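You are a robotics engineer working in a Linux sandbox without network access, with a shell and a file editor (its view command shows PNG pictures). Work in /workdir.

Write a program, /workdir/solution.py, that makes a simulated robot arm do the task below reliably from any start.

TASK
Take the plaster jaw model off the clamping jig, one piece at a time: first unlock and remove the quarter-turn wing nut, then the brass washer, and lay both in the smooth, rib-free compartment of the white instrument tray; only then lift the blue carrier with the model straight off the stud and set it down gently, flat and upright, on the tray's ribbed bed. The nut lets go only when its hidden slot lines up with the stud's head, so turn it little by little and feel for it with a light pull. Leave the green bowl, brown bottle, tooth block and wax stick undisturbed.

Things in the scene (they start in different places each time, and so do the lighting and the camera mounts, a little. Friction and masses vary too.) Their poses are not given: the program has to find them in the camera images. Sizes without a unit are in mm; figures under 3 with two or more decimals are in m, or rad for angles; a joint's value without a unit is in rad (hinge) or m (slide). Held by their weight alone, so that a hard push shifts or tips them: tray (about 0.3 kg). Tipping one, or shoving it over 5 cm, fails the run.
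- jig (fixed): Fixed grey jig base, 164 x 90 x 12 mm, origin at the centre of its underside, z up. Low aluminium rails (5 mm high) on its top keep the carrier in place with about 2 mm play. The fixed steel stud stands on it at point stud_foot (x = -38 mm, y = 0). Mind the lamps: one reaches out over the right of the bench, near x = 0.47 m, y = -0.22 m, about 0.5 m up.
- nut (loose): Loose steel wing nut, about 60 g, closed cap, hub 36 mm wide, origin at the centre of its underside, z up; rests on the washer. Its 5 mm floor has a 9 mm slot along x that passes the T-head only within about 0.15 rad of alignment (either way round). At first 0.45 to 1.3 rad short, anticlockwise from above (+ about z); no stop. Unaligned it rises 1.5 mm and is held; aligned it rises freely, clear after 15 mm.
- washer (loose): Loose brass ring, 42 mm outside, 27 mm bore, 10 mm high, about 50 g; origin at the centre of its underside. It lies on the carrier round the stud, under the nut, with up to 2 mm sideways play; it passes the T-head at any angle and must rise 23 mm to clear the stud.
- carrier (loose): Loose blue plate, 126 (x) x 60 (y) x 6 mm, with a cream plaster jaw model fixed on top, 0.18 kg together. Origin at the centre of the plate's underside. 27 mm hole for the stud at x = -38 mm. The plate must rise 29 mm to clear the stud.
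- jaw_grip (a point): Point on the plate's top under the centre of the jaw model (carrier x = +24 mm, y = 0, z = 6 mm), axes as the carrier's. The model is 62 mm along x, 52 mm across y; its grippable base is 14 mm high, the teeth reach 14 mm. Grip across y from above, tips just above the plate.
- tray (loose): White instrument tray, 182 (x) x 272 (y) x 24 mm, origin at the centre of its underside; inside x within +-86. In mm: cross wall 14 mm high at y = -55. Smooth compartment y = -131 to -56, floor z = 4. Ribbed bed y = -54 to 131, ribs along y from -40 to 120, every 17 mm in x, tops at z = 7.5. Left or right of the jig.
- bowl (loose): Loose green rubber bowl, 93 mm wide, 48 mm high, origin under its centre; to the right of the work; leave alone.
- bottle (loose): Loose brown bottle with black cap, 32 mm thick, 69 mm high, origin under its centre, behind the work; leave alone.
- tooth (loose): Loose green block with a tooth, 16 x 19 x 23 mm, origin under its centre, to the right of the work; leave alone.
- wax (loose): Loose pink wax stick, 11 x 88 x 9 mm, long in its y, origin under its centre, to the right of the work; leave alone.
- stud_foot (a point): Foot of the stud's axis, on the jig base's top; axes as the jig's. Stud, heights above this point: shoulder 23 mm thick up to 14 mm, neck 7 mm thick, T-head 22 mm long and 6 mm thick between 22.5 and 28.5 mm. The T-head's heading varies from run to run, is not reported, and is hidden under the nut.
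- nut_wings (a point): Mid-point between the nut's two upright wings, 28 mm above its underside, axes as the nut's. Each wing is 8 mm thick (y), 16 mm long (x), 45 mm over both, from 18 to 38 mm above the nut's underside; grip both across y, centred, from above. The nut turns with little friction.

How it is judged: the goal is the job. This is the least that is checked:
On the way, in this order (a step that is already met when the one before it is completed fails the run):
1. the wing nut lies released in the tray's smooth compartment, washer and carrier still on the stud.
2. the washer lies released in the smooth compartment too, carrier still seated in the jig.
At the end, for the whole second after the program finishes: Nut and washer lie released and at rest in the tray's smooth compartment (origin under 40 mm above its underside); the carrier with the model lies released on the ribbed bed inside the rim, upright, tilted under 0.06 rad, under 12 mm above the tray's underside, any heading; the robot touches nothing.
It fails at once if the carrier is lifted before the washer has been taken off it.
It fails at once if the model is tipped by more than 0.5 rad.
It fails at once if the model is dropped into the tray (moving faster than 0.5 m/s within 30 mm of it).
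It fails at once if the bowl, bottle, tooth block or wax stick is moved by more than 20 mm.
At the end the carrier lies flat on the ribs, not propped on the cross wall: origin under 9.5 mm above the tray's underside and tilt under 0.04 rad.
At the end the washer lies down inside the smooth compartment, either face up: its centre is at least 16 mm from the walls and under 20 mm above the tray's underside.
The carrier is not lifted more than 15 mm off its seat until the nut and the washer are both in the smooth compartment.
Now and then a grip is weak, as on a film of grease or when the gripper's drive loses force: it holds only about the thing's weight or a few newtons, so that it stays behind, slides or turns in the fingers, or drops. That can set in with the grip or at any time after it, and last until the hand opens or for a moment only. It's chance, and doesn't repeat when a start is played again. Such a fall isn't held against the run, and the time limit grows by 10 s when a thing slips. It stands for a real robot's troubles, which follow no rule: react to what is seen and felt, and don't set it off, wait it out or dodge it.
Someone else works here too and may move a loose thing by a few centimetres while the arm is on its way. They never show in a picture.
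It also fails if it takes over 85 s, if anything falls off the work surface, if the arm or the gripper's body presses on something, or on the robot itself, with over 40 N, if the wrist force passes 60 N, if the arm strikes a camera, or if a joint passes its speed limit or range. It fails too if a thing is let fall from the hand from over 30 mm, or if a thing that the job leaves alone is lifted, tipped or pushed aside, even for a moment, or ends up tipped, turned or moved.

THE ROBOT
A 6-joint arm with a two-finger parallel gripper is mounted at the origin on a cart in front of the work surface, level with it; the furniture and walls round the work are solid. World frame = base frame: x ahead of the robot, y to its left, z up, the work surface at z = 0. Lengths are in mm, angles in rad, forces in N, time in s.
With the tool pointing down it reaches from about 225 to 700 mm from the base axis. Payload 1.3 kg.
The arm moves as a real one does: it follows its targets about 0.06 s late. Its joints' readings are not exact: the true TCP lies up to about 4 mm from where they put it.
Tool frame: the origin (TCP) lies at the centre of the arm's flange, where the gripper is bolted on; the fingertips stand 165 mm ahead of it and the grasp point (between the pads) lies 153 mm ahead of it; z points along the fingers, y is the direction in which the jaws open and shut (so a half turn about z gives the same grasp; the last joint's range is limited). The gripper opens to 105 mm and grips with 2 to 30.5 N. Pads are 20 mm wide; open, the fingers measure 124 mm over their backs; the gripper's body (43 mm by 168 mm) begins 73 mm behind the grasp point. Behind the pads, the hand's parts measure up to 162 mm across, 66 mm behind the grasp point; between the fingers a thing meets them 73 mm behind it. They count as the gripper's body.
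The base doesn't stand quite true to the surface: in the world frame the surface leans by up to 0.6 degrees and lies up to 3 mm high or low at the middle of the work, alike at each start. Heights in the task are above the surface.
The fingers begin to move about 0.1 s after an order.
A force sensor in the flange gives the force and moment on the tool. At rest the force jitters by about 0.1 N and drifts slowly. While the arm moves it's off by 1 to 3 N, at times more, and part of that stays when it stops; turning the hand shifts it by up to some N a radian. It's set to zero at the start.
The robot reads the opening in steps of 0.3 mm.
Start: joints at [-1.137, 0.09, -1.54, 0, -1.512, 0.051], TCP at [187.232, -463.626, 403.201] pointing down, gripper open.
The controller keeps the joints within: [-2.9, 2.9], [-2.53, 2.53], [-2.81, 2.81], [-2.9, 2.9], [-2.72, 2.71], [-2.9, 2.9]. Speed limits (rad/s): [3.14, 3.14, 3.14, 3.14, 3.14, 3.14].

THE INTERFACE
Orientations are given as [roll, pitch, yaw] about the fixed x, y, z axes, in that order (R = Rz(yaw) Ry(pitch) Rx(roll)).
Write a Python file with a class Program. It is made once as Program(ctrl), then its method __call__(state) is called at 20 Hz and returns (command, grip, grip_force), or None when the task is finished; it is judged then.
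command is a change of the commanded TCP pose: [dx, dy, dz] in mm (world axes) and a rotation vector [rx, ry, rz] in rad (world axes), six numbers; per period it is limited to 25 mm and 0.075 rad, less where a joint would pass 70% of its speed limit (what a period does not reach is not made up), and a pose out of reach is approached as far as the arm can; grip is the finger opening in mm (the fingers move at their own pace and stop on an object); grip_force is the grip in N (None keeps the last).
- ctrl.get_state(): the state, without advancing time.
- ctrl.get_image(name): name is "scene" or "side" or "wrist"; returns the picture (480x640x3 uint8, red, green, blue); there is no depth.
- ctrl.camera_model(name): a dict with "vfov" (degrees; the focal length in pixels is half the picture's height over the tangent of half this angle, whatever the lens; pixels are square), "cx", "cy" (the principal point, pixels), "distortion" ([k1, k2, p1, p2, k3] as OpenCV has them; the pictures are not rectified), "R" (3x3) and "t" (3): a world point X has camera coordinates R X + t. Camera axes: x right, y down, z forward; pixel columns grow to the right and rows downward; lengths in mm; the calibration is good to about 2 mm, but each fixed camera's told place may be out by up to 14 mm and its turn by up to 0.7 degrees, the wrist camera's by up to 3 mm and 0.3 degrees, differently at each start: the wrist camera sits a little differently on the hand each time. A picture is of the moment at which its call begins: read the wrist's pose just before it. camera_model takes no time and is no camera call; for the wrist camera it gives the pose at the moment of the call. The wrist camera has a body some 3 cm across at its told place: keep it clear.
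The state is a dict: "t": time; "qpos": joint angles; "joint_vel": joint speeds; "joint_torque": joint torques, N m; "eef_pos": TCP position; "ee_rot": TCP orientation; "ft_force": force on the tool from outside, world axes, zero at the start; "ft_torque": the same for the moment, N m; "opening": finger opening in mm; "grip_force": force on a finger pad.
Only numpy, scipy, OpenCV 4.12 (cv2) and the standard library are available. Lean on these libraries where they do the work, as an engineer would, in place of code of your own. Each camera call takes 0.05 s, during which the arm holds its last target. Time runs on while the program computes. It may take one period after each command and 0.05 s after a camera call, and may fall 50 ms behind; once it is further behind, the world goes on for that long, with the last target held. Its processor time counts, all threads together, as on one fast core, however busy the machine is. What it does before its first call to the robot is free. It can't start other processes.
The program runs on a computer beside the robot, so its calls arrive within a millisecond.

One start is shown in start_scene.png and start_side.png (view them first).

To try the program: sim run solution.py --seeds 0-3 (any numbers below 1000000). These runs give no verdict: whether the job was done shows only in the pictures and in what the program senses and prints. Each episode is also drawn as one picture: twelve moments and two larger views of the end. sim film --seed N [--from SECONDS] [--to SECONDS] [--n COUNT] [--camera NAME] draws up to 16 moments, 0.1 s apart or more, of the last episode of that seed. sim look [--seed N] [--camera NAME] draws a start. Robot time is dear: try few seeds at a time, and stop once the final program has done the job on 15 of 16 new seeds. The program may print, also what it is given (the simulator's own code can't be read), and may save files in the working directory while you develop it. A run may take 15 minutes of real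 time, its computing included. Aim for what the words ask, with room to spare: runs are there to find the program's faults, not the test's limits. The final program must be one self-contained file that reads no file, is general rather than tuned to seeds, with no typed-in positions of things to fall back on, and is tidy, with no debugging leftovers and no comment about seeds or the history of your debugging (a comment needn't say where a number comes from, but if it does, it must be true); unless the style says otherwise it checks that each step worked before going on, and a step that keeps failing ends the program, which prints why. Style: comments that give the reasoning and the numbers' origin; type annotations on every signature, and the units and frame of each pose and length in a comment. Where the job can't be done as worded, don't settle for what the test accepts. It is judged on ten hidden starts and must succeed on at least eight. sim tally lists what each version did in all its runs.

View /workdir/start_scene.png

View /workdir/start_side.png

```bash
cd /workdir; ls -la; sim --help; sim run --help; sim look --help; sim film --help; nproc; python3 -V; python3 -c "import numpy, scipy, cv2; print(numpy.__version__, scipy.__version__, cv2.__version__)"; pip list 2>/dev/null
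```

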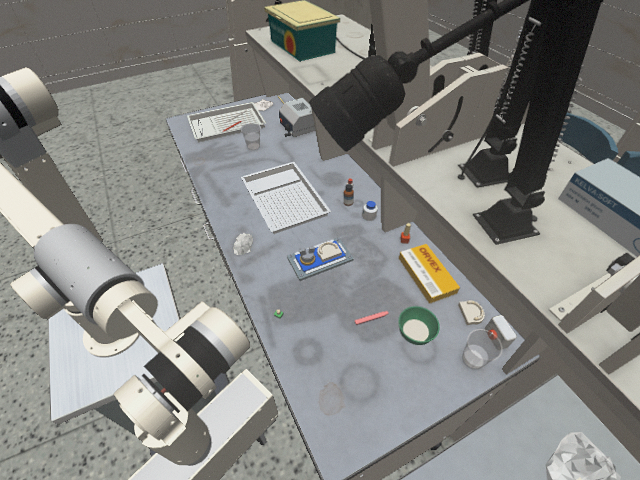

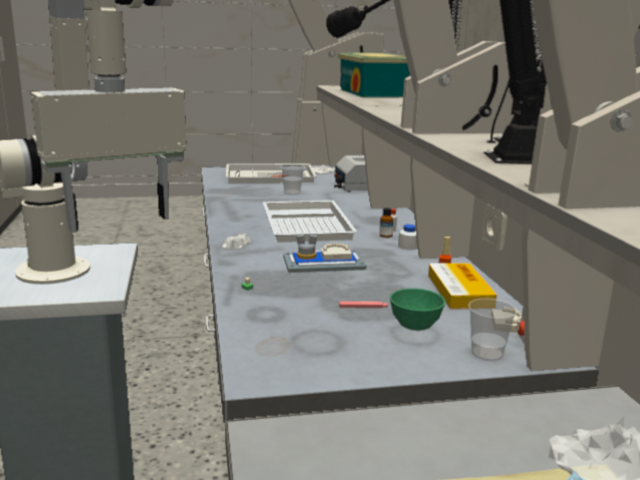

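```text
total 900
drwxr-xr-x  3 agent agent   4096 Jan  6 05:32 .
drwxr-xr-x 23 root  root    4096 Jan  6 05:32 ..
drwxr-xr-x  2 agent agent   4096 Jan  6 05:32 pics
-rw-r--r--  1 agent agent 558568 Jan  1  1970 start_scene.png
-rw-r--r--  1 agent agent 345535 Jan  1  1970 start_side.png
usage: sim [-h] {run,look,film,tally} ...

positional arguments:
  {run,look,film,tally}

options:
  -h, --help            show this help message and exit
usage: sim run [-h] [--seeds SEEDS] [--film] program

positional arguments:
  program

options:
  -h, --help     show this help message and exit
  --seeds SEEDS
  --film
usage: sim look [-h] [--seed SEED] [--camera CAMERA]

options:
  -h, --help       show this help message and exit
  --seed SEED
  --camera CAMERA
usage: sim film [-h] [--seed SEED] [--from START] [--to STOP] [--n N]
                [--camera CAMERA]

options:
  -h, --help       show this help message and exit
  --seed SEED
  --from START
  --to STOP
  --n N
  --camera CAMERA
4
Python 3.13.15
2.3.5 1.16.1 4.12.0
```

```bash
cd /workdir; for s in 0 1 2 3 4 5; do sim look --seed $s --camera scene; done; sim look --seed 0 --camera wrist; ls pics; sim tally
```

```text
picture: /workdir/pics/look_1.png
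picture: /workdir/pics/look_2.png
picture: /workdir/pics/look_3.png
picture: /workdir/pics/look_4.png
picture: /workdir/pics/look_5.png
picture: /workdir/pics/look_6.png
picture: /workdir/pics/look_7.png
look_1.png
look_2.png
look_3.png
look_4.png
look_5.png
look_6.png
look_7.png
no runs yet
```

```bash
cd /workdir; python3 -c "
import cv2,numpy as np
im=[cv2.imread(f'pics/look_{i}.png') for i in range(1,7)]
print(im[0].shape)
cv2.imwrite('m.png',np.vstack([np.hstack(im[:3]),np.hstack(im[3:])]))"
```

View /workdir/m.png

View /workdir/pics/look_7.png

```text
(480, 640, 3)
```

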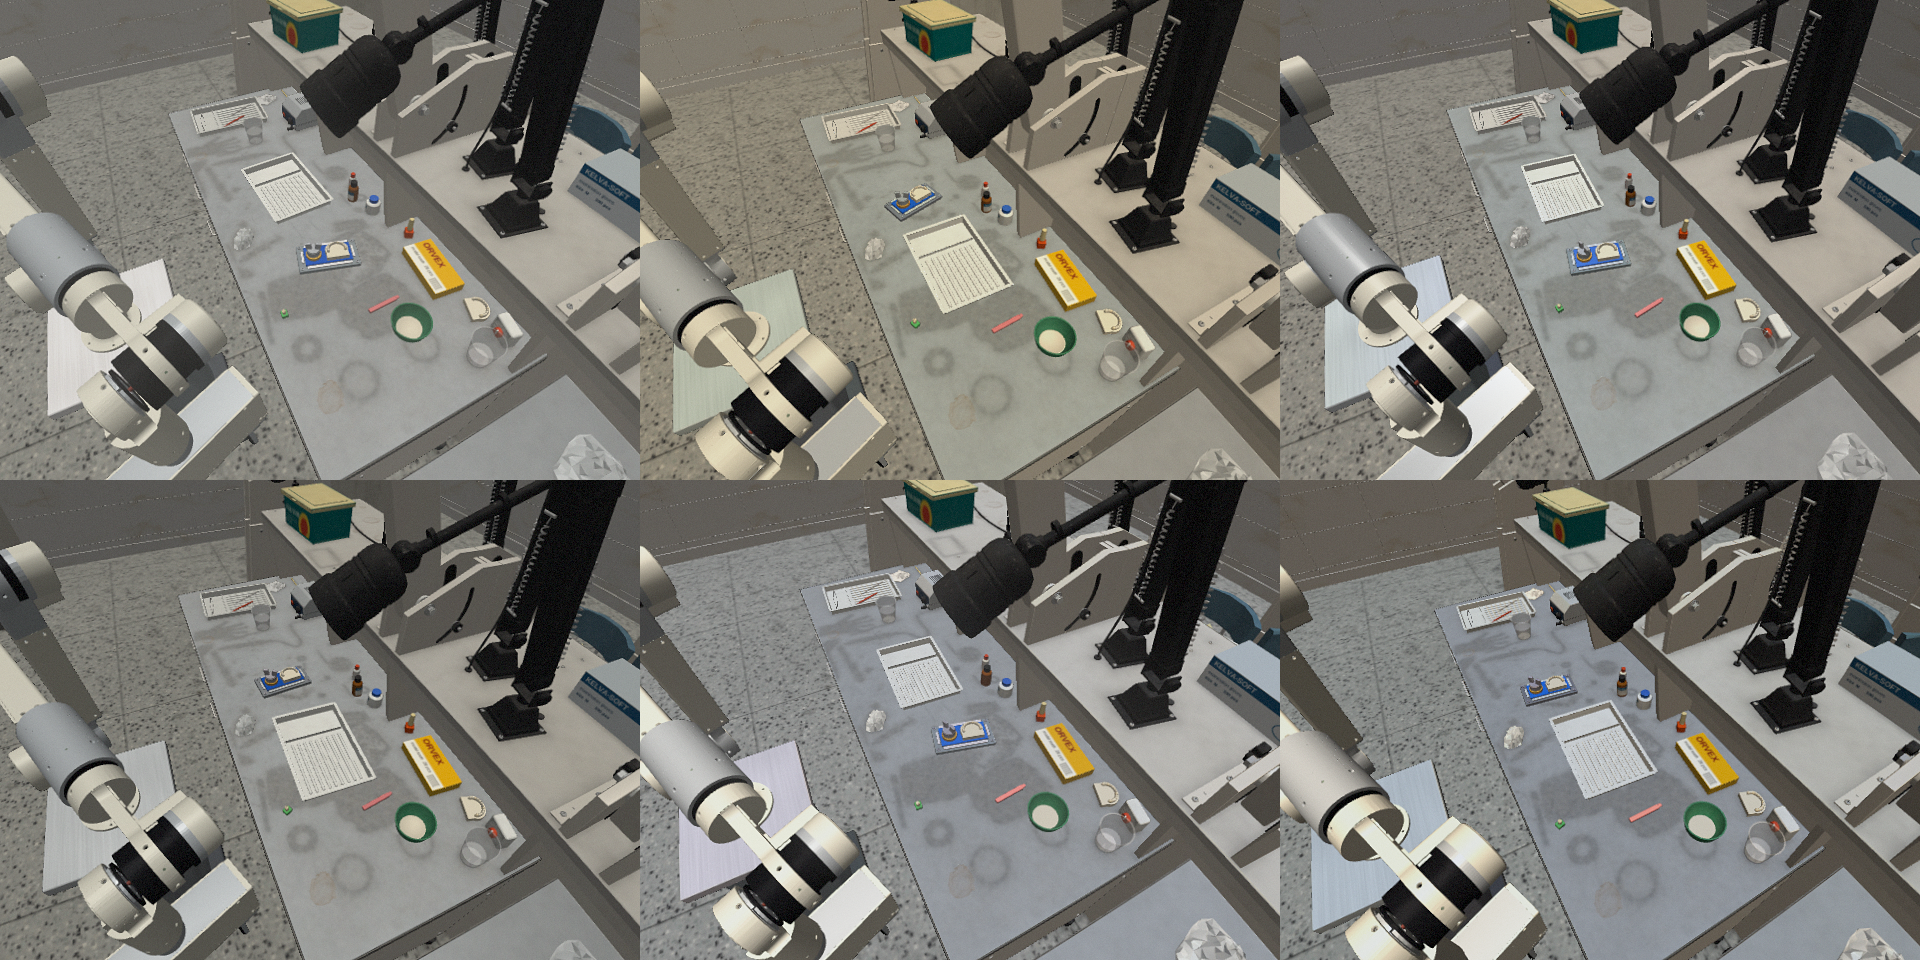

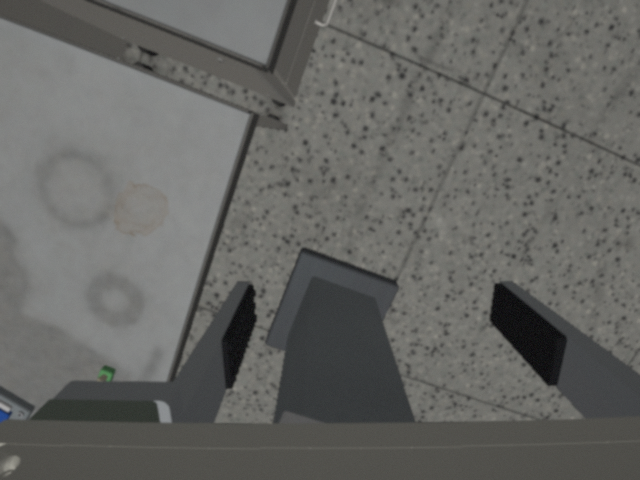

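```bash
cd /workdir; mkdir -p d; cat > probe0.py <<'E'
import numpy as np, cv2, pickle
np.set_printoptions(precision=4,suppress=True)
from scipy.spatial.transform import Rotation as Ro
class Program:
    def __init__(s,ctrl):
        s.c=ctrl
        st=ctrl.get_state(); print(st)
        for n in ['scene','side','wrist']:
            m=ctrl.camera_model(n); print(n,m); R=np.array(m['R']);t=np.array(m['t']);print('pos',-R.T@t)
        Rt=Ro.from_euler('xyz',st['ee_rot']).as_matrix() if np.size(st['ee_rot'])==3 else np.array(st['ee_rot'])
        print('cam in tool',Rt.T@(-R.T@t-st['eef_pos']),Rt.T@R.T)
        im=ctrl.get_image('scene')
        pickle.dump((im,ctrl.camera_model('scene')),open('d/scene0.pkl','wb'))
    def __call__(s,st): return None
E
sim run probe0.py --seeds 0; ls d
```

```text
seed 0: ran (1.35 s)
  peaks (forces smoothed over 0.04 s; joint_speed as a share of its limit): {'wrist_N': 0.01, 'joint_speed': 0.0}
  printed:
    {'t': 0.0, 'qpos': array([-1.1365,  0.0909, -1.5398,  0.0001, -1.5115,  0.0505]), 'joint_vel': array([ 0.001 , -0.0006, -0.0013, -0.0011, -0.0016,  0.0003]), 'joint_torque': array([ 0.0235, -9.2521, 10.1706, -0.342 , -0.006 ,  0.004 ]), 'eef_pos': array([ 187.2771, -463.695 ,  402.8714]), 'ee_rot': array([-3.1415,  0.0007, -1.187 ]), 'ft_force': array([0., 0., 0.]), 'ft_torque': array([-0.0001, -0.0007,  0.0004]), 'grip_force': 0.0, 'opening': 104.976}
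    scene {'vfov': 67.62761532154254, 'cx': 320.2585812601527, 'cy': 247.29378552219094, 'distortion': array([-0.0403,  0.    ,  0.    ,  0.    ,  0.    ]), 'R': array([[ 0.8939, -0.4478, -0.0221],
           [-0.3538, -0.6743, -0.6482],
           [ 0.2753,  0.5872, -0.7611]]), 't': array([-495.8678,  197.207 ,  858.7741])}
    pos [ 276.5742 -593.3749  770.5072]
    side {'vfov': 40.804792856628545, 'cx': 319.5687422549806, 'cy': 237.1409074323902, 'distortion': array([0.011, 0.   , 0.   , 0.   , 0.   ]), 'R': array([[ 0.971 , -0.238 , -0.0239],
           [-0.0961, -0.2967, -0.9501],
           [ 0.219 ,  0.9248, -0.311 ]]), 't': array([-533.6355,  101.0922, 1258.0635])}
    pos [  252.3722 -1260.4867   474.5437]
    wrist {'vfov': 68.34898341112061, 'cx': 322.5048382228015, 'cy': 232.87029590776288, 'distortion': array([-0.0331,  0.    ,  0.    ,  0.    ,  0.    ]), 'R': array([[-0.9274, -0.3741,  0.0004],
           [-0.3605,  0.894 ,  0.266 ],
           [-0.0999,  0.2465, -0.964 ]]), 't': array([ 22.1308, 446.7879, 520.7274])}
    pos [ 233.6223 -519.5293  383.1138]
    cam in tool [ 69.1391 -22.0653  19.7132] [[-0.0004 -0.9642 -0.2654]
     [ 1.     -0.0005  0.0004]
     [-0.0005 -0.2654  0.9642]]
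1 run
scene0.pkl
```

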